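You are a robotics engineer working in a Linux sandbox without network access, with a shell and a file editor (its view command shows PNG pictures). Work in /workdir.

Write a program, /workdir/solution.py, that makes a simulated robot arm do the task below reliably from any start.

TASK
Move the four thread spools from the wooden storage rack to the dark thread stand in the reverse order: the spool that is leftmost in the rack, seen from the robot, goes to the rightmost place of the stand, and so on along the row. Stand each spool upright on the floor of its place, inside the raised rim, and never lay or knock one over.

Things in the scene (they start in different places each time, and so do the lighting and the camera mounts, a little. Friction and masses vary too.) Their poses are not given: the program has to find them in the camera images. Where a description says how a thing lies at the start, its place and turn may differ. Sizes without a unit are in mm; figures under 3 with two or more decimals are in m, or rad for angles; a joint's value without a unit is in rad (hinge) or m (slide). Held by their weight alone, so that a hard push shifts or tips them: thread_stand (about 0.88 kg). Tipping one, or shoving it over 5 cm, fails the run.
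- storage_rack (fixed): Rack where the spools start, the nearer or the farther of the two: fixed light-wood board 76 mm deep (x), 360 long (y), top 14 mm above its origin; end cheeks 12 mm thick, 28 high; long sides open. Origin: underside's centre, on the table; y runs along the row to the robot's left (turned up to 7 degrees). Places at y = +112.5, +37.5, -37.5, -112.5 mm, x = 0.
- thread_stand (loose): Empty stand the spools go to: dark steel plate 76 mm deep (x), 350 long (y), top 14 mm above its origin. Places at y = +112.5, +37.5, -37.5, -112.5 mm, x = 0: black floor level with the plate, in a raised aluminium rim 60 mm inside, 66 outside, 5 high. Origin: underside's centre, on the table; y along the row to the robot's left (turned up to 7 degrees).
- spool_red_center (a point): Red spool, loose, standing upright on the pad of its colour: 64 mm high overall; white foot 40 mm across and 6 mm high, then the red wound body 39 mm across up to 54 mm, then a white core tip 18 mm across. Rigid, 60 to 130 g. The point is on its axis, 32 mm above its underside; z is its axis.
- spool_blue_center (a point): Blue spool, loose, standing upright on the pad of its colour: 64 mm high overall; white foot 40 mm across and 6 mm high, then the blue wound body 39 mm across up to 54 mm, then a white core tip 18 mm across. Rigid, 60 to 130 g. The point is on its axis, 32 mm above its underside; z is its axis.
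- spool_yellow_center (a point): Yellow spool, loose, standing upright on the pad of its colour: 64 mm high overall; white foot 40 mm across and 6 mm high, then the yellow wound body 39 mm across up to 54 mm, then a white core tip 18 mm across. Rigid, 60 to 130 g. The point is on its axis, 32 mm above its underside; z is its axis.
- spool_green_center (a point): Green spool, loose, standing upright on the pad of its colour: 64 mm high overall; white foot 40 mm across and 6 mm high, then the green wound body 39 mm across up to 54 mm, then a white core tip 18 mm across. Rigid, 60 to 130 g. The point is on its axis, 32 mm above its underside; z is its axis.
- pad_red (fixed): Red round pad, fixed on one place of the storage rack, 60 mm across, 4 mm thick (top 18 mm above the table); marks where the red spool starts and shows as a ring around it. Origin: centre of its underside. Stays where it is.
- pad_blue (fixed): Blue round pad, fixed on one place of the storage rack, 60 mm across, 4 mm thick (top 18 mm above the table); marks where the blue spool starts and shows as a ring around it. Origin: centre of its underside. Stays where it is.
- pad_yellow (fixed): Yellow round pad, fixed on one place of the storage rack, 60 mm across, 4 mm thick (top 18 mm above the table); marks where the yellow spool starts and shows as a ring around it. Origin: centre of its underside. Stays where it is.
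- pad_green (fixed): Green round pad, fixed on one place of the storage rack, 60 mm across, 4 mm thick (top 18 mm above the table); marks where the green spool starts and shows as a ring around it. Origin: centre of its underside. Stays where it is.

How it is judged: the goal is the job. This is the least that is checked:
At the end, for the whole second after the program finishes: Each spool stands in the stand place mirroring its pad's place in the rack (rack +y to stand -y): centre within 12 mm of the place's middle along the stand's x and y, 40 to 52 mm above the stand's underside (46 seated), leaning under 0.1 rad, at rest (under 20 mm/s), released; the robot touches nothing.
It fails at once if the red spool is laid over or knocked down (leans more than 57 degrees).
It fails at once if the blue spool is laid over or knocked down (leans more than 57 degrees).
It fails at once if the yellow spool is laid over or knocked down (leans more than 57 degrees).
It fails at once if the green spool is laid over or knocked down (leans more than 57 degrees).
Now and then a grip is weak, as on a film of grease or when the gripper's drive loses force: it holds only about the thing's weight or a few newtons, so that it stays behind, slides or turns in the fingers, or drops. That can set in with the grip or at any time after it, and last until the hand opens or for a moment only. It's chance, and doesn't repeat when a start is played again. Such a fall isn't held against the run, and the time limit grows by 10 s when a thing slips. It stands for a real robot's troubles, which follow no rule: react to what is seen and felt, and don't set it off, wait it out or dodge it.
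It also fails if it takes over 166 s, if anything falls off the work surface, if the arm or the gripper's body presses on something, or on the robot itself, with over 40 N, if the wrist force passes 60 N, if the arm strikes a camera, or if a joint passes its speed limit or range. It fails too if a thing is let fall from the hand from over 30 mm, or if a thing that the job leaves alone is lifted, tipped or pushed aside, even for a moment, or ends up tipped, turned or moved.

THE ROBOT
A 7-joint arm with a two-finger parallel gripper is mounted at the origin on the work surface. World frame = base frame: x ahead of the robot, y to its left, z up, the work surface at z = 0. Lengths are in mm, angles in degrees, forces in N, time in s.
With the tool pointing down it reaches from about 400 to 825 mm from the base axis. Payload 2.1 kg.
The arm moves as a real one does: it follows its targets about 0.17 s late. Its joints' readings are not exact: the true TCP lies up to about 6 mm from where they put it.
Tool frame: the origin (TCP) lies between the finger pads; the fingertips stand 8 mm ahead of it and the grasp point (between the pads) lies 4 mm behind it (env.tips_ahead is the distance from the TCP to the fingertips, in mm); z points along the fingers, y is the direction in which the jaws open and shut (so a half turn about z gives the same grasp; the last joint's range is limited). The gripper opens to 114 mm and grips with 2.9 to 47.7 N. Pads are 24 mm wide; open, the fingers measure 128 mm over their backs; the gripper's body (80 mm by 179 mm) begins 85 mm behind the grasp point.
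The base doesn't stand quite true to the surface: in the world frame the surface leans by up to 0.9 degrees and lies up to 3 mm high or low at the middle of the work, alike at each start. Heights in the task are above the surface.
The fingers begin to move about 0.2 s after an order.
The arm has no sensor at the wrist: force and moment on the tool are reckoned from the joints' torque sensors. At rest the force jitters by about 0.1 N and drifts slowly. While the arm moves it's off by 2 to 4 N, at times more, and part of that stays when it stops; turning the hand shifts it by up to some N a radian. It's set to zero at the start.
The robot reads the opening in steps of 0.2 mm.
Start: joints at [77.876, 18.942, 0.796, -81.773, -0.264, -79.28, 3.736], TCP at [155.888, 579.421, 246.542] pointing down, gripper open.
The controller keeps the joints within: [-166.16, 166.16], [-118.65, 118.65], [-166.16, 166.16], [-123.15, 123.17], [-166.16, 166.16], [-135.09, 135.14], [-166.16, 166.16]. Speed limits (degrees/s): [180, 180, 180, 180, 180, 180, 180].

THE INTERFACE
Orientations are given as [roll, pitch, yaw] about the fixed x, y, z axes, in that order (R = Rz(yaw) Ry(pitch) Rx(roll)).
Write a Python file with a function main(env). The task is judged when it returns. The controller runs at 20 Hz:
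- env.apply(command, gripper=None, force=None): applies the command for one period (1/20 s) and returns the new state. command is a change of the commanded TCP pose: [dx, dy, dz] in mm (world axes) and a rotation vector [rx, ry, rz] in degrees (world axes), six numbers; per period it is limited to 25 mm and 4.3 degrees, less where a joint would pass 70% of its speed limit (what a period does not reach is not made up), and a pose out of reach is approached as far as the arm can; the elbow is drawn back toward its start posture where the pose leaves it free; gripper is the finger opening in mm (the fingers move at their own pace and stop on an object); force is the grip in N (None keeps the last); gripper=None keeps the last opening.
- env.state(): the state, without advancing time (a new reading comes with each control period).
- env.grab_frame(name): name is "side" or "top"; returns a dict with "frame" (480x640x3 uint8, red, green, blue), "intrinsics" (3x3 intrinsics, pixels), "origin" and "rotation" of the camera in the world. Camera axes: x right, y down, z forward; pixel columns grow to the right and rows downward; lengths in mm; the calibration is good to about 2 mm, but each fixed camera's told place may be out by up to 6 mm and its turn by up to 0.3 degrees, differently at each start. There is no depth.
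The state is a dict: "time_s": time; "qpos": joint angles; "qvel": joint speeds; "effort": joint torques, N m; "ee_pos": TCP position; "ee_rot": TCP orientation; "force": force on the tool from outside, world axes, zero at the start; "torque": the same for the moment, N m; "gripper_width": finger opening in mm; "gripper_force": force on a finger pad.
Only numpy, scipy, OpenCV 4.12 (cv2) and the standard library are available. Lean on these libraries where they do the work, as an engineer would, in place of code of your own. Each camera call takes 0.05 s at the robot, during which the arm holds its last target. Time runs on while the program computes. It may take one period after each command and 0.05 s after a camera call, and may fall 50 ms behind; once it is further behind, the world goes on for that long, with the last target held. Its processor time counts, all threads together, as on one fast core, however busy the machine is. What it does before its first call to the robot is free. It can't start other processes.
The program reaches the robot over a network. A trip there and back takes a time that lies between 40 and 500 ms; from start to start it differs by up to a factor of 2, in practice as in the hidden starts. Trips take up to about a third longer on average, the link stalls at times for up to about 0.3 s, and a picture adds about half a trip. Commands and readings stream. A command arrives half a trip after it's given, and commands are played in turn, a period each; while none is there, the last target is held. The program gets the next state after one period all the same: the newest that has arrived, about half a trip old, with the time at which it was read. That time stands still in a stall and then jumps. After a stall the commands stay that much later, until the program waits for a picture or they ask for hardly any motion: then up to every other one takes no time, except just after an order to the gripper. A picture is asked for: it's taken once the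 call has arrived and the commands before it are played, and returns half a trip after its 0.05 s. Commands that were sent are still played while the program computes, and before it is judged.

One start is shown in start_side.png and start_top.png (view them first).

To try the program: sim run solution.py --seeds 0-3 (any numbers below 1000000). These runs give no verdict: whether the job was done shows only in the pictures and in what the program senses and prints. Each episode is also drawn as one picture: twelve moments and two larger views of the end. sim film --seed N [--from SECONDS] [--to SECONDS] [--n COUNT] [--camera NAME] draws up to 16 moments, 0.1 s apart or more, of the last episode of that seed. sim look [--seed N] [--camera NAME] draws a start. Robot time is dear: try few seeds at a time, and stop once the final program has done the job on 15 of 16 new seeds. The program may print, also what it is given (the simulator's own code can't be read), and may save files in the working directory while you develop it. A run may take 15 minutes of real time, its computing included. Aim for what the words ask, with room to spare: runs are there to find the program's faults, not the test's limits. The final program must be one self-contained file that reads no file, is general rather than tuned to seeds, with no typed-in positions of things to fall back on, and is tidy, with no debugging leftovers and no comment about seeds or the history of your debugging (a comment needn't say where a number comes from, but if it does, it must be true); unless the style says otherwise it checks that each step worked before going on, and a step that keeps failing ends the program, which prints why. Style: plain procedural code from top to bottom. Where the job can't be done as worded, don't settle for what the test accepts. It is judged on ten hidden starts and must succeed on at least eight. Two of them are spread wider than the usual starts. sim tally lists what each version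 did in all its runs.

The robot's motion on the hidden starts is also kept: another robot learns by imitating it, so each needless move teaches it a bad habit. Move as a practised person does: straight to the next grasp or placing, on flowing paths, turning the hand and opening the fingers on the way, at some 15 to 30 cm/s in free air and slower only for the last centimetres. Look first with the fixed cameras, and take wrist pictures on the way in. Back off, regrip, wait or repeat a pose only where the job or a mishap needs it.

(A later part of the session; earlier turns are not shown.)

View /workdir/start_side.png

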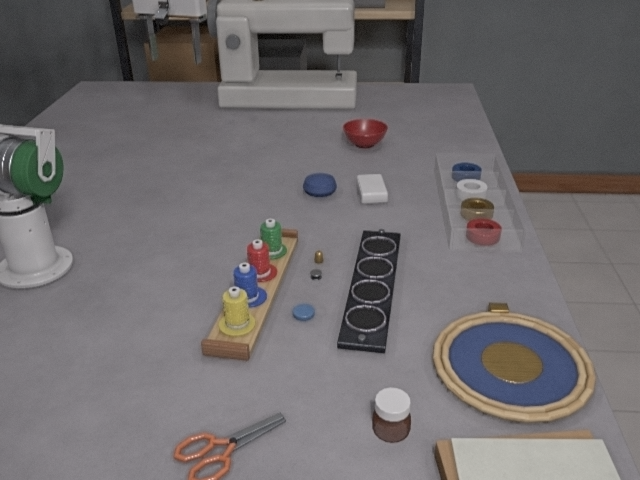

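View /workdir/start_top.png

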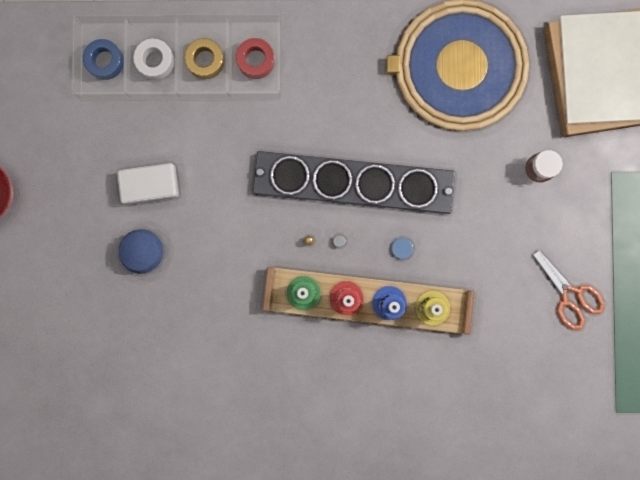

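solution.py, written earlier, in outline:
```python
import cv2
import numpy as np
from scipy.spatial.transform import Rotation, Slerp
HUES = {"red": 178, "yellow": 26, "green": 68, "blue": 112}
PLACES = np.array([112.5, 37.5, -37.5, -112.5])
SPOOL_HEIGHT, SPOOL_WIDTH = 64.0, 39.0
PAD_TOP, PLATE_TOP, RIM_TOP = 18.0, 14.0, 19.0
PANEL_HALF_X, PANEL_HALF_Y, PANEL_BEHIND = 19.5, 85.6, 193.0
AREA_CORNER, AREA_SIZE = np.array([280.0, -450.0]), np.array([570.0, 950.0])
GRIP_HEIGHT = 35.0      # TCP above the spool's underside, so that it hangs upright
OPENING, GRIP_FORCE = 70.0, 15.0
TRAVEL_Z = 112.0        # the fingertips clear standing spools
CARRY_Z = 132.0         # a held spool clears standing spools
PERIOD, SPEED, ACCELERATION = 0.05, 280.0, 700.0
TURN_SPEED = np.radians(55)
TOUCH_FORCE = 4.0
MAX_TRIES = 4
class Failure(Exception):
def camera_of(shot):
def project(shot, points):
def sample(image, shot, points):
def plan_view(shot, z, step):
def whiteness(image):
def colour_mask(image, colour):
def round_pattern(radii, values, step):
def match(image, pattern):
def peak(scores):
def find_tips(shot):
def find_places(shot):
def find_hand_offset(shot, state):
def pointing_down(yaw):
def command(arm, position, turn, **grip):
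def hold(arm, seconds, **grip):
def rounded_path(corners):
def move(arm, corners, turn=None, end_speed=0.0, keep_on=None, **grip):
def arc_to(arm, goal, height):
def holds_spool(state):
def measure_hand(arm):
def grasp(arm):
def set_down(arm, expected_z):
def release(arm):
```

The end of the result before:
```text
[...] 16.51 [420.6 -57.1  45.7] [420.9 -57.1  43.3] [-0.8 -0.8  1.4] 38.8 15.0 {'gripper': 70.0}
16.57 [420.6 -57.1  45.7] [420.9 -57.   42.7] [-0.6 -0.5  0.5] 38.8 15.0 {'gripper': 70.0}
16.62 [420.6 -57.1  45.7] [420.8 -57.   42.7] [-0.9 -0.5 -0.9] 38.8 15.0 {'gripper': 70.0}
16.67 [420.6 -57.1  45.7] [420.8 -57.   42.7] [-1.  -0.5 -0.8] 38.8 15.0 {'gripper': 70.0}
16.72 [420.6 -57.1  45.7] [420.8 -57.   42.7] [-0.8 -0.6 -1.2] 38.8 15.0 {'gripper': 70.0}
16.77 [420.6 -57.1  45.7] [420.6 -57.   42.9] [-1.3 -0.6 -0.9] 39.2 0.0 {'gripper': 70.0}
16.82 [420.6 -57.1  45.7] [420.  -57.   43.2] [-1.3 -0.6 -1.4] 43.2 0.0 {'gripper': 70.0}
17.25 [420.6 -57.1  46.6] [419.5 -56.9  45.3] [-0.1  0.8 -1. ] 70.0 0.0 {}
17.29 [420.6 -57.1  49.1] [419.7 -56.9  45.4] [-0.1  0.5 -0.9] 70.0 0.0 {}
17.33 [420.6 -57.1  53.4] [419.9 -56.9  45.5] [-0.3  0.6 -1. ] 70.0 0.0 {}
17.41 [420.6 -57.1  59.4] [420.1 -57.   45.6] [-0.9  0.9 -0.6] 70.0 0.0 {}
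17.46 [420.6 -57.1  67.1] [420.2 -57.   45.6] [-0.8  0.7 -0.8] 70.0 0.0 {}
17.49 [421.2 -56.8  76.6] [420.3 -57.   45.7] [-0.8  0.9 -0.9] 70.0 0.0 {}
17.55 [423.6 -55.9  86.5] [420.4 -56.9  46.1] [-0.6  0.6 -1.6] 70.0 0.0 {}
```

```bash
cd /workdir; cat > an2.py <<'E'
import pickle,cv2,numpy as np,glob,sys
from solution import *
np.set_printoptions(precision=1,suppress=True,linewidth=200)
def side(shot,colour,base):
    x,z=np.meshgrid(np.arange(-36,37.),np.arange(-36,37.),indexing='ij')
    view=sample(shot['frame'],shot,base+np.stack([x,0*x,z+SPOOL_HEIGHT],-1))
    x,z=x[20:-20,20:-20],z[20:-20,20:-20]
    tip=np.hypot(x/9,(z-np.clip(z,-10,0))/5.5)<1
    bore=np.hypot(x/4,z/2.5)<1
    pat=cv2.GaussianBlur((tip&~bore).astype(np.float32),(0,0),1.5)
    body=np.roll(cv2.blur(colour_mask(view,colour),(7,25)),20,axis=1)
    c,s=peak((match(whiteness(view),pat)*(body>.5))[16:-16,16:-16])
    return c-20,round(s,2)
def hand(shot,state):
    r=8.;E=[]
    for sx in(1,-1):
      for sy in (1,-1):
        E+=[(sx*PANEL_HALF_X,sy*y,sx,0) for y in np.arange(50,PANEL_HALF_Y-r,3)]
        E+=[(sx*x,sy*PANEL_HALF_Y,0,sy) for x in np.arange(1,PANEL_HALF_X-r,2)]
        E+=[(sx*(PANEL_HALF_X-r+r*np.cos(a)),sy*(PANEL_HALF_Y-r+r*np.sin(a)),sx*np.cos(a),sy*np.sin(a)) for a in np.linspace(0,np.pi/2,7)]
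    spots,out=np.hsplit(np.array(E),2);axis=np.arange(-24,25.)
    shifts=np.stack(np.meshgrid(axis,axis,[0],indexing="ij"),-1).reshape(-1,1,3)
    turn=Rotation.from_euler("xyz",state["ee_rot"],degrees=True);w=whiteness(shot['frame'])
    f,p,q=(sample(w,shot,turn.apply(np.c_[spots+by*out,np.full(len(spots),-193.)])+state['ee_pos']+shifts) for by in(1.2,-1.2,-5))
    sc=np.tanh(np.maximum(f-np.maximum(p,q),0)/30).mean(1).reshape(49,49)
    p,b=peak(sc);i,j=p.round().astype(int);a=sc.copy();a[:,max(j-3,0):j+4]=0;c=sc.copy();c[max(i-3,0):i+4]=0
    return p-24,round(b,2),round(float(a.max()),2),round(float(c.max()),2)
for f in sorted(glob.glob('data/run_*')):
    log,sh=pickle.load(open(f,'rb'));print('hand',hand(sh[2][1],sh[2][2]),'absent',hand(sh[0][1],sh[2][2]),'end',hand(sh[-2][1],sh[-2][2]))
    tips=find_tips(sh[0][1]);pl=find_places(sh[0][1]);row=sorted(tips,key=lambda c:-tips[c][1])
    print(' rack',[side(sh[1][1],c,tips[c]-[0,0,64]) for c in row])
    print(' set ',[side(sh[3+k][1],row[i],np.r_[pl[3-i],14]) for k,i in enumerate((1,2,0,3))])
    print(' gone',[side(sh[-1][1],c,tips[c]-[0,0,64])[1] for c in row])
    for n in(0,1):
      s=sh[n][1];hsv=cv2.cvtColor(s['frame'],cv2.COLOR_RGB2HSV)
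      g=lambda P:np.median(sample(hsv,s,P[None]),axis=(0,1))
      ring=np.array([[14*np.cos(a),14*np.sin(a),-10-10*n] for a in range(12)])
      print('  hsv',{c:g(tips[c]+ring) for c in row},'wood',g(np.array([(tips[row[0]]+tips[row[1]])/2+[30*a,0,-68] for a in(1,-1)])))
sh,log=pickle.load(open('data/probe_6.pkl','rb'))
for d in sh[1::2]:print(hand(d['top'],d['s']))
E
python3 an2.py
python3 -c "
import pickle,numpy as np
np.set_printoptions(precision=0,suppress=True)
l,s=pickle.load(open('data/run_20946560.pkl','rb'))
for c,k,s in l[::50]:print(s['qpos'],s['ee_pos'],s['ee_rot'])"
```

```text
hand (array([-4.2,  3.7]), 0.58, 0.34, 0.25) absent (array([ 18.6, -18.5]), 0.25, 0.24, 0.21) end (array([-2.8,  1.8]), 0.82, 0.34, 0.47)
 rack [(array([ 0.8, -2.4]), 0.7), (array([1. , 0.5]), 0.93), (array([1.9, 1. ]), 0.92), (array([2.3, 0.8]), 0.96)]
 set  [(array([1.7, 0.4]), 0.79), (array([1.4, 0. ]), 0.87), (array([ 3. , -0.5]), 0.9), (array([0.4, 0.3]), 0.81)]
 gone [-0.0, -0.0, 0.0, -0.0]
  hsv {'green': array([ 63. ,  87. , 136.5]), 'yellow': array([ 22. , 121.5, 194. ]), 'red': array([  0.5, 144.5, 165.5]), 'blue': array([112.5, 123. , 149.5])} wood [ 15.5  85.  187. ]
  hsv {'green': array([ 64.,  79., 122.]), 'yellow': array([ 22. , 110.5, 177. ]), 'red': array([  0.5, 137. , 163. ]), 'blue': array([114. , 118.5, 152.5])} wood [ 15.5  81.5 151. ]
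hand (array([-5.8, 11.3]), 0.5, 0.22, 0.45) absent (array([ 14.1, -21.8]), 0.19, 0.18, 0.18) end (array([-6.2,  9.2]), 0.48, 0.22, 0.25)
 rack [(array([ 5.8, -4. ]), 0.73), (array([ 5.7, -8.9]), 0.66), (array([ 5.8, -9. ]), 0.66), (array([ 6.3, -9.1]), 0.64)]
 set  [(array([ 7.6, -4.6]), 0.63), (array([  6. , -11.4]), 0.52), (array([ 7.2, -7.3]), 0.62), (array([ 5.3, -2.5]), 0.29)]
 gone [0.0, -0.0, -0.0, -0.0]
  hsv {'red': array([  1. , 148.5, 203. ]), 'yellow': array([ 26. , 116.5, 217.5]), 'green': array([ 62.5,  87. , 162.5]), 'blue': array([112. , 118.5, 191. ])} wood [ 16.   84.5 226. ]
  hsv {'red': array([  9. ,  81.5, 160.5]), 'yellow': array([ 23.5,  98.5, 177.5]), 'green': array([ 44.5,  80.5, 152.5]), 'blue': array([102.5,  76.5, 137.5])} wood [ 18.5  84.5 152.5]
hand (array([5.7, 4.6]), 0.9, 0.38, 0.47) absent (array([ 10. , -16.3]), 0.25, 0.22, 0.22) end (array([3.7, 3.1]), 0.31, 0.19, 0.23)
 rack [(array([-3.1,  2.3]), 0.83), (array([-2.6,  2.1]), 0.91), (array([-2.6,  2.5]), 0.85), (array([-2.8,  4.4]), 0.83)]
 set  [(array([-1. ,  4.3]), 0.89), (array([-1.9,  2.4]), 0.84), (array([-0.6,  3. ]), 0.97), (array([-1.6,  2.9]), 0.81)]
 gone [0.0, 0.0, 0.0, 0.0]
  hsv {'blue': array([114. , 135.5, 136.5]), 'red': array([  0., 142., 147.]), 'green': array([ 64. ,  90. , 120.5]), 'yellow': array([ 22. , 125. , 181.5])} wood [ 15.  93. 174.]
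  hsv {'blue': array([114. , 129. , 145.5]), 'red': array([  0. , 137.5, 156.5]), 'green': array([ 63.5,  86. , 129. ]), 'yellow': array([ 22., 117., 192.])} wood [ 13.5  74.5 175.5]
hand (array([1.6, 1.7]), 0.58, 0.43, 0.24) absent (array([ 21.4, -16.7]), 0.22, 0.21, 0.19) end (array([ 0.6, -0.3]), 0.8, 0.4, 0.43)
 rack [(array([ 1.2, -0.9]), 0.71), (array([ 0.3, -0.1]), 0.92), (array([0.4, 1.5]), 0.91), (array([-0. ,  3.5]), 0.9)]
 set  [(array([3.2, 1. ]), 0.84), (array([ 3.9, -0.1]), 0.83), (array([5.3, 1.2]), 0.89), (array([3.6, 0. ]), 0.9)]
 gone [0.0, 0.0, 0.0, 0.29]
  hsv {'blue': array([113., 116., 146.]), 'green': array([ 64.,  96., 150.]), 'red': array([  1., 142., 161.]), 'yellow': array([ 21. , 118.5, 199. ])} wood [ 15.   84.  197.5]
  hsv {'blue': array([112., 141., 132.]), 'green': array([ 66. , 100.5, 132.5]), 'red': array([  0. , 143.5, 157. ]), 'yellow': array([ 22. , 119.5, 175.5])} wood [ 16.   76.  162.5]
(array([5.3, 4.1]), 0.76, 0.38, 0.48)
(array([5.1, 3.9]), 0.82, 0.36, 0.47)
(array([5.5, 4.4]), 0.82, 0.41, 0.45)
(array([5.5, 4.7]), 0.83, 0.38, 0.44)
(array([6. , 4.4]), 0.71, 0.42, 0.38)
(array([5.9, 3.4]), 0.71, 0.41, 0.37)
(array([3.7, 3.5]), 0.48, 0.19, 0.35)
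(array([-20.5,   2. ]), 0.25, 0.04, 0.25)
[ 78.  19.   1. -82.   0. -79.   4.] [152. 580. 242.] [-180.    0.   75.]
[  35.   15.  -16. -100.    4.  -66.  -68.] [485. 159. 159.] [-180.    0.   86.]
[  3.  34.  -5. -87.   3. -60. -93.] [645. -44.  53.] [-180.   -0.   90.]
[  -3.   12.  -10. -118.    3.  -51. -105.] [ 415. -131.   64.] [180.  -0.  90.]
[  -4.   19.   -7. -100.    2.  -61. -102.] [ 526. -128.  116.] [180.   0.  90.]
[ -5.  21.  -2. -93.   1. -65. -97.] [ 575. -100.  134.] [180.   0.  90.]
[   3.   12.   -6. -121.    2.  -48.  -94.] [421. -57.  43.] [180.   0.  90.]
[  5.  32.   1. -88.  -1. -60. -83.] [646.  33.  54.] [-180.    0.   90.]
[ -13.   12.  -10. -113.    3.  -55. -115.] [ 410. -205.   88.] [180.   0.  90.]
[ -13.   24.   -5.  -92.    2.  -63. -108.] [ 561. -202.  116.] [180.   0.  90.]
[ -8.  22.  -0. -92.   0. -65. -99.] [ 578. -125.  135.] [180.   0.  90.]
[  10.   11.   -3. -120.    1.  -48.  -83.] [427.  18.  48.] [180.   0.  90.]
```

```bash
cd /workdir; cat > solution.py <<'E'
"""Move four thread spools from the rack to the stand, in reverse order.

Things are located with the top camera. The same camera measures where the hand
really is, which cancels the errors of its calibration and of the joint readings.
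Each step is checked by feel and with the side camera; a spool that slips is found
again, stood up if need be, and carried on. Lengths in mm, angles in degrees.
"""
import cv2
import numpy as np
from scipy.spatial.transform import Rotation

cv2.setNumThreads(1)

# Colours as (middle hue, hue tolerance, least saturation) on OpenCV's scales.
COLOURS = {"red": (177, 10, 70), "yellow": (28, 9, 70), "green": (65, 18, 45), "blue": (112, 14, 60)}
PLACES = np.array([112.5, 37.5, -37.5, -112.5])
SPOOL_HEIGHT, SPOOL_WIDTH, TIP_WIDTH = 64.0, 39.0, 18.0
PAD_TOP, PLATE_TOP, RIM_TOP = 18.0, 14.0, 19.0

# The part of the work surface that is searched, and the surface's lean as felt by the arm.
AREA_CORNER, AREA_SIZE = np.array([200.0, -470.0]), np.array([660.0, 970.0])
AREA_MIDDLE = AREA_CORNER + AREA_SIZE / 2
SURFACE_SLOPE = np.array([-0.002, -0.009])

# The grey panel on the back of the gripper: half sizes, corner radius, distance from the TCP.
PANEL_HALF, PANEL_CORNER, PANEL_BEHIND = np.array([19.5, 85.6]), 8.0, 193.0

# Grasping.
GRIP_HEIGHT = 35.0      # TCP above the spool's underside: over its centre of mass
TIP_GRIP_HEIGHT = 71.0  # the same when the fingers only have the core tip
OPENING, GRIP_FORCE = 70.0, 15.0
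ACROSS_ROWS = 90.0      # yaw at which the jaws open along x, clear of the neighbours
RIGHTING_LEAN = 72.0    # enough for a lying spool to settle on its foot
MAX_TRIES = 5

# Moving.
TRAVEL_Z = 112.0        # the fingertips clear standing spools
CARRY_Z = 135.0         # a held spool clears standing spools
PERIOD, SPEED, ACCELERATION, TURN_SPEED = 0.05, 280.0, 700.0, 70.0
LANDING_HEIGHT, LANDING_SPEED = 20.0, 38.0
INNER_REACH, OUTER_REACH, WRIST_BEHIND = 415.0, 820.0, 400.0
YAW_RANGE = 158.0       # to either side of the arm's bearing


class Failure(Exception):
    """The job cannot go on."""


# ---------------------------------------------------------------- geometry

def heading(angle):
    return np.array([np.cos(np.radians(angle)), np.sin(np.radians(angle))])


def bearing(point):
    return np.degrees(np.arctan2(point[1], point[0]))


def distance(a, b):
    """Distance in plan from the point, or each of the points, a to the point b."""
    return np.linalg.norm(np.asarray(a)[..., :2] - b[:2], axis=-1)


def above_surface(point, height):
    return np.append(point[:2], height + SURFACE_SLOPE @ (point[:2] - AREA_MIDDLE))


def camera_of(shot):
    turn = Rotation.from_euler("xyz", shot["rotation"], degrees=True).as_matrix()
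    return np.asarray(shot["intrinsics"]), turn, np.asarray(shot["origin"], float)


def along_ray(shot, point, z):
    """The point at height z that the camera sees in line with the given one."""
    origin = camera_of(shot)[2]
    return origin + (point - origin) * (z - origin[2]) / (point[2] - origin[2])


# ---------------------------------------------------------------- seeing

def sample(image, shot, points):
    """Values of the image at a two-dimensional array of world points."""
    intrinsics, turn, origin = camera_of(shot)
    rays = (points - origin) @ turn @ intrinsics.T
    return cv2.remap(image, (rays[..., :2] / rays[..., 2:]).astype(np.float32), None, cv2.INTER_LINEAR)


def plan_view(shot, z, step):
    """The picture mapped onto the level plane at height z; rows run along x, columns along y."""
    intrinsics, turn, origin = camera_of(shot)
    x, y = AREA_CORNER - origin[:2]
    to_pixel = intrinsics @ turn.T @ np.array([[0, step, x], [step, 0, y], [0, 0, z - origin[2]]])
    rows, columns = (AREA_SIZE / step).astype(int)
    return cv2.warpPerspective(shot["frame"], to_pixel, (columns, rows),
                               flags=cv2.INTER_LINEAR | cv2.WARP_INVERSE_MAP,
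                               borderMode=cv2.BORDER_REPLICATE)


def whiteness(image):
    return cv2.min(cv2.min(image[..., 0], image[..., 1]), image[..., 2]).astype(np.float32)


def colour_mask(image, colour):
    middle, tolerance, least_saturation = COLOURS[colour]
    hue, saturation, _ = cv2.split(cv2.cvtColor(image, cv2.COLOR_RGB2HSV))
    near = np.abs((np.arange(256) - middle + 90) % 180 - 90) <= tolerance
    return (near[hue] & (saturation > least_saturation)).astype(np.float32)


def grid(reach, step=1.0):
    axis = np.arange(-int(reach / step), int(reach / step) + 1) * step
    return np.meshgrid(axis, axis, indexing="ij")


def round_pattern(radii, values, step):
    return np.interp(np.hypot(*grid(radii[-1], step)), radii, values).astype(np.float32)


def match(image, pattern):
    padded = cv2.copyMakeBorder(image, *[len(pattern) // 2] * 4, cv2.BORDER_REPLICATE)
    return cv2.matchTemplate(padded, pattern.astype(np.float32), cv2.TM_CCOEFF_NORMED)


def peak(scores):
    """Row and column of the highest score, to a fraction of a cell, and that score."""
    _, best, _, (column, row) = cv2.minMaxLoc(scores[1:-1, 1:-1])
    lines = scores[row:row + 3, column + 1], scores[row + 1, column:column + 3]
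    fraction = [0.5 * (a - c) / min(a - 2 * b + c, -1e-6) for a, b, c in lines]
    return np.array([row, column]) + 1 + np.clip(fraction, -0.5, 0.5), best


def find_tips(shot):
    """Core tips of upright spools (a white ring on a coloured body), as if they stood on pads."""
    step, z = 1.5, PAD_TOP + SPOOL_HEIGHT
    view = plan_view(shot, z, step)
    ring = match(whiteness(view), round_pattern([0, 2.5, 5, 8, 10.5, 13], [0, 0, 1, 1, 0.1, 0.1], step))
    shoulder = round_pattern([0, 10, 11, 16, 17], [0, 0, 1, 1, 0], step)
    tips = {}
    for colour in COLOURS:
        share = cv2.filter2D(colour_mask(view, colour), -1, shoulder / shoulder.sum())
        cell, score = peak(ring * (cv2.dilate(share, np.ones((5, 5))) > 0.5))
        if score > 0.7:
            tips[colour] = np.append(AREA_CORNER + cell * step, z)
    return tips


def find_places(shot):
    """Middles of the empty stand's four rims, from the robot's left to its right, or None."""
    step = 2.0
    rim = match(whiteness(plan_view(shot, RIM_TOP, step)),
                round_pattern([0, 28.5, 31.5, 34.5, 37], [0, 0, 1, 0.15, 0.15], step))
    best_score, places = 0.5, None
    for yaw in np.arange(-16, 16.1, 0.75):
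        row = np.outer(PLACES, heading(yaw + 90))
        shifted = [cv2.warpAffine(rim, np.float32([[1, 0, -y], [0, 1, -x]]), rim.shape[::-1])
                   for x, y in row / step]
        cell, score = peak(sum(shifted) / len(shifted))
        if score > best_score:
            best_score, places = score, AREA_CORNER + cell * step + row
    return places


def find_lying(shot, first_shot, colour):
    """Middle of a lying spool and the direction from its foot to its tip, or None."""
    step, z = 2.0, SPOOL_WIDTH / 2
    view = plan_view(shot, z, step)
    change = cv2.absdiff(view, plan_view(first_shot, z, step)).max(axis=2)
    mask, white = colour_mask(view, colour), whiteness(view)
    likely = (cv2.blur(change, (21, 21)) > 20) & (cv2.blur(mask, (13, 13)) > 0.6)
    x, y = grid(40, step)
    best_score, found = 0.55, None
    for angle in np.arange(0, 360, 7.5):
        cos, sin = heading(angle)
        along, across = x * cos + y * sin + SPOOL_HEIGHT / 2, np.abs(y * cos - x * sin)
        foot = (along > 0) & (along <= 6) & (across < SPOOL_WIDTH / 2)
        body = (along > 6) & (along <= 54) & (across < SPOOL_WIDTH / 2)
        tip = (along > 54) & (along <= SPOOL_HEIGHT) & (across < TIP_WIDTH / 2)
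        cell, score = peak((match(mask, body) + match(white, 1.0 * (foot | tip) - body)) / 2 * likely)
        if score > best_score:
            best_score, found = score, (np.append(AREA_CORNER + cell * step, z), angle)
    return found


def find_free_spot(shot):
    """The emptiest spot to the robot's right where the hand can work lying on its side."""
    step = 2.0
    edges = cv2.Canny(cv2.GaussianBlur(plan_view(shot, 0, step), (0, 0), 1), 30, 60)
    room = cv2.distanceTransform(255 - edges, cv2.DIST_L2, 3) * step
    spots = [(INNER_REACH + 50) * heading(angle) for angle in range(-56, -30, 2)]
    rooms = [room[tuple(((spot - AREA_CORNER) / step).astype(int))] for spot in spots]
    if max(rooms) < OPENING * 0.7:
        raise Failure("there is no free spot to stand a fallen spool up")
    return spots[np.argmax(rooms)]


def find_hand_offset(shot, state):
    """Where the top camera sees the hand, less where the joints put it, or None."""
    inner = PANEL_HALF - PANEL_CORNER
    quarter = [(PANEL_HALF[0], y, 1, 0) for y in np.arange(50, inner[1], 3)]
    quarter += [(x, PANEL_HALF[1], 0, 1) for x in np.arange(1, inner[0], 2)]
    quarter += [(*(inner + PANEL_CORNER * heading(a)), *heading(a)) for a in range(0, 91, 15)]
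    outline = np.vstack([np.array(quarter) * [x, y, x, y] for x in (1, -1) for y in (1, -1)])
    edge, outward = np.hsplit(outline, 2)
    reach = 24
    x, y = grid(reach)
    tcps = state["ee_pos"] + np.stack([x, y, 0 * x], -1).reshape(-1, 1, 3)
    turn = Rotation.from_euler("xyz", state["ee_rot"], degrees=True)
    white, behind = whiteness(shot["frame"]), np.full(len(edge), -PANEL_BEHIND)
    frame, border, panel = (sample(white, shot, tcps + turn.apply(np.c_[edge + by * outward, behind]))
                            for by in (1.2, -1.2, -5))
    contrast = np.maximum(frame - np.maximum(border, panel), 0)
    cell, score = peak(np.tanh(contrast / 30).mean(axis=1).reshape(x.shape))
    return np.append(cell - reach, 0) if score > 0.36 else None


def side_shift(shot, colour, foot):
    """How far (x, z) the side camera sees a spool's tip from where it should be, or None."""
    reach, margin = 24, 20
    x, z = grid(reach + margin)
    view = sample(shot["frame"], shot, foot + np.stack([x, 0 * x, z + SPOOL_HEIGHT], -1))
    x, z = grid(16)
    tip = (np.hypot(x / 9, (z - np.clip(z, -10, 0)) / 5.5) < 1) & (np.hypot(x / 4, z / 2.5) >= 1)
    body_below = np.roll(cv2.blur(colour_mask(view, colour), (7, 25)), 20, axis=1) > 0.5
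    scores = match(whiteness(view), cv2.GaussianBlur(np.float32(tip), (0, 0), 1.5)) * body_below
    cell, score = peak(scores[margin:-margin, margin:-margin])
    return cell - reach if score > 0.4 else None


def stands_at(env, scene, colour, foot, tolerance):
    """Whether the side camera shows the spool upright with its foot at the given point."""
    shift = side_shift(env.grab_frame("side"), colour, foot)
    return shift is not None and np.linalg.norm(shift - scene["side_error"]) < tolerance


def read_scene(env):
    """Find the spools and the stand, and pair each spool with its mirrored place."""
    for _ in range(MAX_TRIES):
        shot = env.grab_frame("top")
        tips, places = find_tips(shot), find_places(shot)
        row = sorted(tips, key=lambda colour: -tips[colour][1])
        gaps = [distance(tips[a], tips[b]) for a, b in zip(row, row[1:])]
        if places is not None and len(gaps) == 3 and np.allclose(gaps, PLACES[0] - PLACES[1], atol=22):
            break
    else:
        raise Failure("the top camera does not show the stand and a row of four spools")
    spools = {colour: {"foot": above_surface(tips[colour], PAD_TOP)} for colour in row}
    side = env.grab_frame("side")
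    shifts = [side_shift(side, colour, spool["foot"]) for colour, spool in spools.items()]
    return {"first_shot": shot, "spools": spools, "pads": list(tips.values()), "places": places,
            "goals": {colour: above_surface(place, PLATE_TOP) for colour, place in zip(row, places[::-1])},
            "side_error": np.median([s for s in shifts if s is not None] or [np.zeros(2)], axis=0),
            # Each trip ends across from the next spool, and the last one on the left.
            "order": [row[i] for i in (1, 2, 0, 3)]}


def floor_height(scene, point):
    if distance(scene["pads"], point).min() < 45:
        return PAD_TOP
    return PLATE_TOP if distance(scene["places"], point).min() < 45 else 0.0


def update_spools(scene, shot, wanted):
    """Note where the upright spools are, and any wanted one that lies; True if all wanted are seen."""
    seen = {}
    for colour, tip in find_tips(shot).items():
        floor = floor_height(scene, tip)
        seen[colour] = {"foot": above_surface(along_ray(shot, tip, floor + SPOOL_HEIGHT), floor)}
    for colour in set(wanted) - set(seen):
        lying = find_lying(shot, scene["first_shot"], colour)
        if lying is not None:
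            middle, angle = lying
            floor = floor_height(scene, middle)
            seen[colour] = {"foot": above_surface(along_ray(shot, middle, floor + SPOOL_WIDTH / 2), floor),
                            "lies_toward": angle, "free_spot": find_free_spot(shot)}
    scene["spools"].update(seen)
    return set(wanted) <= set(seen)


# ---------------------------------------------------------------- moving

def command(arm, position, angles, **grip):
    """Send one period's target: a position in the joints' frame and the hand's (lean, yaw)."""
    # Close to the base the hand tips outward a little, which keeps the elbow within its range.
    tip_out = max(INNER_REACH - np.hypot(*position[:2]), 0) / WRIST_BEHIND
    turn = (Rotation.from_rotvec(np.append(tip_out * heading(bearing(position) + 90), 0))
            * Rotation.from_euler("xyz", [180, *angles], degrees=True))
    change = np.r_[position - arm["position"], (turn * arm["turn"].inv()).as_rotvec(degrees=True)]
    arm.update(position=position, angles=angles, turn=turn, state=arm["env"].apply(change, **grip))
    return arm["state"]


def hold(arm, seconds, until=None, **grip):
    """Keep the target for a time, or until the state meets a condition; True if it did."""
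    for _ in range(round(seconds / PERIOD)):
        state = command(arm, arm["position"], arm["angles"], **grip)
        if until is not None and until(state):
            return True
    return False


def hand_position(arm):
    return arm["position"] + arm["offset"]


def rounded_path(corners):
    """Points about 1 mm apart along a line through the corners, with the bends rounded off."""
    corners = [c for i, c in enumerate(corners) if i == 0 or np.linalg.norm(c - corners[i - 1]) > 0.01]
    t = np.linspace(0, 1, 40)[:, None]
    points = [corners[0]]
    for before, corner, after in zip(corners, corners[1:], corners[2:]):
        ends = []
        for leg in (before - corner, after - corner):
            length = np.linalg.norm(leg)
            steep = abs(leg[2]) > 0.7 * length
            ends.append(corner + leg / length * (min(45, 0.8 * length) if steep else min(55, 0.5 * length)))
        points.extend((1 - t) ** 2 * ends[0] + 2 * t * (1 - t) * corner + t ** 2 * ends[1])
    points = np.array(points + [corners[-1]])
    along = np.r_[0, np.cumsum(np.linalg.norm(np.diff(points, axis=0), axis=1))]
    even = np.linspace(0, along[-1], int(along[-1]) + 4)
    return np.column_stack([np.interp(even, along, column) for column in points.T])


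def path_times(path, turn_angle, end_speed):
    """When each point of the path is reached, within the limits on speed and acceleration."""
    gap = max(np.linalg.norm(path[1] - path[0]), 1e-3)
    bend = np.linalg.norm(np.gradient(np.gradient(path, gap, axis=0), gap, axis=0), axis=1)
    top_speed = min(SPEED, TURN_SPEED * gap * len(path) / (1.5 * turn_angle + 1e-9))
    speed = np.minimum(top_speed, np.sqrt(1.5 * ACCELERATION / (bend + 1e-9)))
    speed[0], speed[-1] = 0, end_speed
    for i in range(1, len(path)):
        speed[i] = min(speed[i], np.sqrt(speed[i - 1] ** 2 + 2 * ACCELERATION * gap))
    for i in range(len(path) - 2, -1, -1):
        speed[i] = min(speed[i], np.sqrt(speed[i + 1] ** 2 + ACCELERATION * gap))
    return np.r_[0, np.cumsum(2 * gap / (speed[1:] + speed[:-1]))]


def move(arm, corners, angles=None, end_speed=0.0, keep_on=None, **grip):
    """Flow through the corners, turning on the way. Brakes and returns False if keep_on(state) fails."""
    path = rounded_path([arm["position"]] + [corner - arm["offset"] for corner in corners])
    start = arm["angles"]
    turning = 0 * start if angles is None else np.array(angles) - start
    times = path_times(path, np.linalg.norm(turning), end_speed)
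    tick = times[-1] / np.ceil(times[-1] / PERIOD)
    now, going = 0.0, True
    while now < times[-1] - 1e-6 and tick > 1e-6:
        now += tick
        share = np.interp(now, times, np.linspace(0, 1, len(path)))
        position = np.array([np.interp(now, times, column) for column in path.T])
        state = command(arm, position, start + turning * share ** 2 * (3 - 2 * share), **grip)
        going = going and (keep_on is None or keep_on(state))
        if not going:
            tick -= PERIOD / 4
    return going


def arc_to(arm, goal, height):
    """Corners of a path that rises to the height, crosses and comes down on the goal."""
    here = hand_position(arm)
    if distance(here, goal) < 5:
        return [goal]
    rise = [np.append(here[:2], height)] if here[2] < height - 5 else []
    return rise + [np.append(goal[:2], height), goal]


# ---------------------------------------------------------------- the steps of the job

def grips(state, width=SPOOL_WIDTH):
    return abs(state["gripper_width"] - width) < 4


def measure_hand(arm, spot):
    """On the way in to the first spool, see where the hand really is."""
    for aside in ([0, 0], [-60, 90], [-60, -90]):
        move(arm, [np.append(spot[:2] + aside, TRAVEL_Z)], (0, ACROSS_ROWS), gripper=OPENING)
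        hold(arm, 0.2)
        shot = arm["env"].grab_frame("top")
        hold(arm, PERIOD)
        offset = find_hand_offset(shot, arm["state"])
        if offset is not None:
            arm.update(offset=offset, position=np.array(arm["state"]["ee_pos"]))
            return
    raise Failure("the top camera does not show the hand")


def clear_yaw(scene, colour):
    """The yaw nearest the usual one that keeps the open fingers off the other spools."""
    foot = scene["spools"][colour]["foot"]
    others = [spool["foot"] for name, spool in scene["spools"].items() if name != colour]

    def room(yaw):
        fingers = [foot[:2] + side * OPENING / 2 * heading(yaw + 90) for side in (1, -1)]
        return min(SPOOL_WIDTH + 10, *(distance(others, finger).min() for finger in fingers))

    return max((ACROSS_ROWS + turn for turn in (0, -20, 20, -40, 40, -65, -90, -115)), key=room)


def pick(arm, grip_point, yaw):
    """Come down round a spool and close on it; True if the grip is firm."""
    if not INNER_REACH - 45 < np.hypot(*grip_point[:2]) < OUTER_REACH:
        raise Failure("a spool is out of reach")
    over = np.append(grip_point[:2], TRAVEL_Z)
    if abs(yaw - arm["angles"][1]) > 5:
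        move(arm, arc_to(arm, over, TRAVEL_Z), (0, yaw))
    if distance(hand_position(arm), over) < 25 and hand_position(arm)[2] > TRAVEL_Z - 15:
        move(arm, [grip_point + [0, 0, 35], grip_point])
    else:
        move(arm, arc_to(arm, grip_point, TRAVEL_Z))
    firm = hold(arm, 1.6, lambda state: state["gripper_force"] > 0.6 * GRIP_FORCE,
                gripper=0, force=GRIP_FORCE)
    return firm and grips(arm["state"])


def set_down(arm, seat_z, width=SPOOL_WIDTH):
    """Lower gently until the floor is felt; False if the spool leaves the fingers first."""
    free_force, felt = arm["state"]["force"][2], 0
    for _ in range(round(5 / PERIOD)):
        state, target_z = arm["state"], arm["position"][2]
        height = state["ee_pos"][2] - seat_z
        if not grips(state, width):
            return False
        felt = felt + 1 if state["force"][2] - free_force > (4 if height < 4 else 9) else 0
        # In a weak grip the spool slides up the fingers and the floor is hardly felt.
        if felt >= 2 or height < -10:
            break
        lowest = seat_z - 1.5 if height > 2 else state["ee_pos"][2] - 4
        speed = LANDING_SPEED if target_z > seat_z + 4 else LANDING_SPEED / 2
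        z = min(target_z, max(target_z - speed * PERIOD, lowest))
        command(arm, np.append(arm["position"][:2], z), arm["angles"])
    return True


def carry(arm, corners, angles, width=SPOOL_WIDTH):
    """Carry the spool along a path that ends where it rests; False if it is lost on the way."""
    landing = corners[:-1] + [corners[-1] + [0, 0, LANDING_HEIGHT]]
    return (move(arm, landing, angles, LANDING_SPEED, lambda state: grips(state, width))
            and set_down(arm, corners[-1][2], width))


def wait_until_open(arm):
    if not hold(arm, 2.0, lambda state: state["gripper_width"] > SPOOL_WIDTH + 6, gripper=OPENING):
        raise Failure("the gripper does not open")


def look_for(arm, scene, wanted, near):
    """Draw the hand aside, to the left of the given points, and find the wanted spools from above."""
    leftmost = max(near, key=bearing)
    radius = np.clip(np.hypot(*leftmost[:2]), INNER_REACH + 40, OUTER_REACH - 140)
    for aside in (150, 330, -400):
        angle = min(bearing(leftmost) + np.degrees(aside / radius), 70)
        corners = arc_to(arm, np.append(radius * heading(angle), CARRY_Z), CARRY_Z)
        middle = radius * heading((angle + bearing(hand_position(arm))) / 2)
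        if distance(hand_position(arm), corners[-1]) > 250:
            corners.insert(-2, np.append(middle, CARRY_Z))
        move(arm, corners, (0, ACROSS_ROWS))
        hold(arm, 0.15)
        if update_spools(scene, arm["env"].grab_frame("top"), wanted):
            return
    raise Failure("the top camera does not show every spool")


def recover(arm, scene, colour):
    """After a missed or lost grip: open the hand and find out where the spool is."""
    spool = scene["spools"][colour]
    hold(arm, 0.25, gripper=OPENING)
    stayed = "lies_toward" not in spool and stands_at(arm["env"], scene, colour, spool["foot"], 6)
    wait_until_open(arm)
    if not stayed:
        look_for(arm, scene, [colour], [hand_position(arm), spool["foot"]])


def transfer(arm, scene, colour):
    """Take an upright spool to its place; True if it is seen standing there."""
    goal = scene["goals"][colour]
    grip_point = scene["spools"][colour]["foot"] + [0, 0, GRIP_HEIGHT]
    if not pick(arm, grip_point, clear_yaw(scene, colour)):
        print(f"{colour}: no firm grip")
        return False
    if not carry(arm, arc_to(arm, goal + [0, 0, GRIP_HEIGHT], CARRY_Z), (0, ACROSS_ROWS)):
        print(f"{colour}: slipped on the way")
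        if hold(arm, 0.6, lambda state: state["gripper_width"] < TIP_WIDTH - 4):
            return False
        # The fingers have caught the core tip; opening them now would drop the spool.
        corners = arc_to(arm, goal + [0, 0, TIP_GRIP_HEIGHT], CARRY_Z + TIP_GRIP_HEIGHT - GRIP_HEIGHT)
        if not carry(arm, corners, (0, ACROSS_ROWS), arm["state"]["gripper_width"]):
            return False
    hold(arm, 0.15, gripper=OPENING)
    placed = stands_at(arm["env"], scene, colour, goal, 12)
    wait_until_open(arm)
    scene["spools"][colour] = {"foot": goal}
    if not placed:
        print(f"{colour}: not seen in its place from the side")
        look_for(arm, scene, [colour], [goal])
    return True


def stand_up(arm, scene, colour):
    """Pick up a lying spool and stand it on a free spot; False if it is missed or lost."""
    spool = scene["spools"][colour]
    middle, spot = spool["foot"] + [0, 0, SPOOL_WIDTH / 2], spool["free_spot"]
    # With the hand's x axis toward the foot, leaning it raises both the tip and the hand's bracket.
    turn = (spool["lies_toward"] - bearing(middle)) % 360 - 180
    yaw = bearing(middle) + np.clip(turn, -YAW_RANGE, YAW_RANGE)
    if not pick(arm, middle, yaw):
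        return False
    over, yaw = np.append(spot, CARRY_Z), bearing(spot) - 90
    cos, sin = heading(RIGHTING_LEAN)
    seat = above_surface(spot, SPOOL_HEIGHT / 2 * sin + SPOOL_WIDTH / 2 * cos)
    clear = np.append(hand_position(arm)[:2], CARRY_Z)
    if not (move(arm, [clear], keep_on=grips) and move(arm, [over], (0, yaw), keep_on=grips)
            and carry(arm, [seat], (RIGHTING_LEAN, yaw))):
        return False
    wait_until_open(arm)
    hold(arm, 0.3)
    move(arm, [over], (0, yaw))
    look_for(arm, scene, [colour], [spot])
    return True


def is_seated(scene, colour):
    spool = scene["spools"][colour]
    return "lies_toward" not in spool and distance(spool["foot"], scene["goals"][colour]) < 8


def is_blocked(scene, colour):
    others = [spool["foot"] for name, spool in scene["spools"].items() if name != colour]
    return distance(others, scene["goals"][colour]).min() < SPOOL_WIDTH + 15


def move_spools(env):
    state = env.state()
    yaw = state["ee_rot"][2]
    arm = {"env": env, "state": state, "position": np.array(state["ee_pos"]), "offset": np.zeros(3),
           "angles": np.array([0, yaw]), "turn": Rotation.from_euler("xyz", [180, 0, yaw], degrees=True)}
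    scene = read_scene(env)
    order = scene["order"]
    measure_hand(arm, scene["spools"][order[0]]["foot"])

    tries = dict.fromkeys(order, 0)
    checked = False
    while True:
        waiting = [colour for colour in order if not is_seated(scene, colour)]
        if not waiting and checked:
            break
        if not waiting:
            look_for(arm, scene, order, scene["places"])
            checked = True
            continue
        checked = False
        colour = next((colour for colour in waiting if not is_blocked(scene, colour)), None)
        if colour is None:
            raise Failure("the free places are blocked by other spools")
        tries[colour] += 1
        if tries[colour] > MAX_TRIES:
            raise Failure(f"the {colour} spool is not in its place after {MAX_TRIES} tries")
        if "lies_toward" in scene["spools"][colour]:
            print(f"{colour}: has fallen over, standing it up")
            worked = stand_up(arm, scene, colour)
        else:
            worked = transfer(arm, scene, colour)
        if not worked:
            recover(arm, scene, colour)

    misses = [f"{c} {distance(scene['spools'][c]['foot'], scene['goals'][c]):.1f}" for c in order]
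    print("All four spools stand in their places; mm off the middle:", ", ".join(misses))


def main(env):
    try:
        move_spools(env)
    except Failure as reason:
        print("Stopped:", reason)
E
cat > an3.py <<'E'
import pickle,glob,time,numpy as np
from solution import *
np.set_printoptions(precision=1,suppress=True,linewidth=200)
class E:
    def __init__(s,d):s.d=d
    def grab_frame(s,n):return s.d[n]
for f in sorted(glob.glob('data/cap_*')):
    d=pickle.load(open(f,'rb'));t=time.time();sc=read_scene(E(d));print(round(time.time()-t,2),sc['side_error'],[side_shift(d['side'],c,s['foot']) for c,s in sc['spools'].items()],find_free_spot(d['top']))
for f in sorted(glob.glob('data/run_*')):
    log,sh=pickle.load(open(f,'rb'));sc=read_scene(E({'top':sh[0][1],'side':sh[1][1]}))
    print([ (lambda s:None if s is None else s-sc['side_error'])(side_shift(sh[3+k][1],c,sc['goals'][c])) for k,c in enumerate(sc['order'])])
    t=time.time();print([find_lying(sh[k][1],sh[0][1],c) for c in COLOURS for k in(2,-2)],time.time()-t)
E
python3 an3.py
```

```text
0.41 [0.4 0. ] [array([ 1.3, -0.5]), array([ 0.3, -0.4]), array([0.4, 0.5]), array([-0. ,  1.9])] [ 260.  -385.5]
0.32 [ 5.8 -8.1] [array([ 5.8, -2. ]), array([ 5.7, -7.7]), array([ 5.8, -8.4]), array([ 6.3, -9.1])] [ 260.  -385.5]
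0.32 [-2.7  3.1] [array([-3.1,  3.4]), array([-2.6,  2.6]), array([-2.6,  2.8]), array([-2.9,  3.6])] [ 260.  -385.5]
0.32 [-6.2  1.4] [array([-6.5,  3.6]), array([-6.3,  1.5]), array([-6.1,  0.8]), array([-5.9,  1.3])] [ 260.  -385.5]
0.32 [-1.9  4.6] [array([-2.7,  7.1]), array([-2.2,  5.1]), array([-1.6,  4.2]), array([-1.1,  3.8])] [ 260.  -385.5]
0.32 [1.4 0.1] [array([0.8, 1.2]), array([1. , 0.2]), array([ 1.8, -0. ]), array([ 2.4, -0.9])] [ 260.  -385.5]
[array([ 0. , -0.4]), array([ 0.2, -0.2]), array([ 1.1, -0.7]), array([-0.5,  0.7])]
[(array([ 634.9, -109.1,   19.5]), np.float64(7.5)), (array([ 637.3, -118.4,   19.5]), np.float64(7.5)), None, None, (array([701.4,  42.2,  19.5]), np.float64(262.5)), (array([626.1,  28.8,  19.5]), np.float64(7.5)), None, (array([ 643.9, -193.5,   19.5]), np.float64(202.5))] 2.8308908939361572
[array([1.8, 4.4]), array([0.3, 0.9]), array([1.4, 1. ]), None]
[None, (array([616.6, 202.2,  19.5]), np.float64(202.5)), None, None, None, (array([632.4,  53.9,  19.5]), np.float64(202.5)), None, (array([642.2, -21.9,  19.5]), np.float64(262.5))] 2.274146556854248
[array([1.9, 2.3]), array([0.6, 1.1]), array([2.6, 0.2]), array([0.7, 2.3])]
[None, (array([561.7,  63.1,  19.5]), np.float64(22.5)), None, None, None, (array([555.7, -10.8,  19.5]), np.float64(337.5)), None, (array([570.3, 138.2,  19.5]), np.float64(22.5))] 2.796891927719116
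[array([ 2.6, -0.6]), array([ 3.6, -1. ]), array([ 4.5, -0.9]), array([ 3.7, -0.2])]
[None, (array([ 650.7, -118. ,   19.5]), np.float64(187.5)), None, (array([ 655. , -190.2,   19.5]), np.float64(22.5)), (array([779.2,  38.3,  19.5]), np.float64(337.5)), (array([650.6, -41.9,  19.5]), np.float64(22.5)), None, (array([648.1,  32.6,  19.5]), np.float64(37.5))] 3.4584569931030273
```

```bash
cd /workdir; cat > wrap.txt <<'E'

_main=main
def main(env):
    import pickle,os,time
    class P:
        tips_ahead=8.
        log=[];shots=[];n=0;k=None;was=False
        def state(s): return env.state()
        def apply(s,c,**k):
            if k.get('gripper')==0: s.was=True
            elif s.was: s.was=False;s.n+=1;s.k=0
            if s.k is not None:
                s.k+=1;at=FAULTS.get(s.n)
                if at is not None and 'gripper' not in k:
                    if s.k==at:k=dict(gripper=44);print('INJECT',s.n,at)
                    if s.k==at+4:k=dict(gripper=0)
            r=env.apply(c,**k); s.log.append((np.array(c),k,r)); return r
        def grab_frame(s,n):
            f=env.grab_frame(n); s.shots.append((n,f,env.state())); return f
    p=P()
    try: _main(p)
    finally:
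        fn='data/%s.pkl'%NAME; pickle.dump((p.log,p.shots),open(fn,'wb')); print(fn)
E
cat > inj.sh <<'E'
# name seed faults [extra]
(cat solution.py; echo "NAME='$1';FAULTS=$3"; echo "$4"; cat wrap.txt) > dev_$1.py; sim run dev_$1.py --seeds $2
E
X='def stand_up(*a): raise Failure("lying "+str(a[1]["spools"][a[2]]))'
sh inj.sh a 1 '{1:1,3:14,5:16}' "$X"; sh inj.sh b 5 '{1:13,3:18,5:11}' "$X"
```

```text
seed 1: ran (34.78 s, 0.99 s of it while the program computed)
  peaks (forces smoothed over 0.04 s; joint_speed as a share of its limit): {'wrist_N': 20.42, 'joint_speed': 0.23}
  printed:
    INJECT 1 1
    yellow: slipped on the way
    INJECT 3 14
    green: slipped on the way
    green: not seen in its place from the side
    INJECT 5 16
    red: slipped on the way
    red: has fallen over, standing it up
    Stopped: lying {'foot': array([565.89930546,  87.53474009,  -0.72461127]), 'lies_toward': np.float64(7.5), 'free_spot': array([ 260.02470011, -385.50247124])}
    data/a.pkl
seed 1 drawn, picture: /workdir/pics/film_12_1.png
1 run
seed 5: ran (13.09 s, 0.47 s of it while the program computed)
  peaks (forces smoothed over 0.04 s; joint_speed as a share of its limit): {'wrist_N': 4.43, 'joint_speed': 0.24}
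  printed:
    INJECT 1 13
    green: slipped on the way
    green: has fallen over, standing it up
    Stopped: lying {'foot': array([514.44305816, 188.08525316,  -1.52665339]), 'lies_toward': np.float64(262.5), 'free_spot': array([ 260.02470011, -385.50247124])}
    data/b.pkl
seed 5 drawn, picture: /workdir/pics/film_13_5.png
1 run
```

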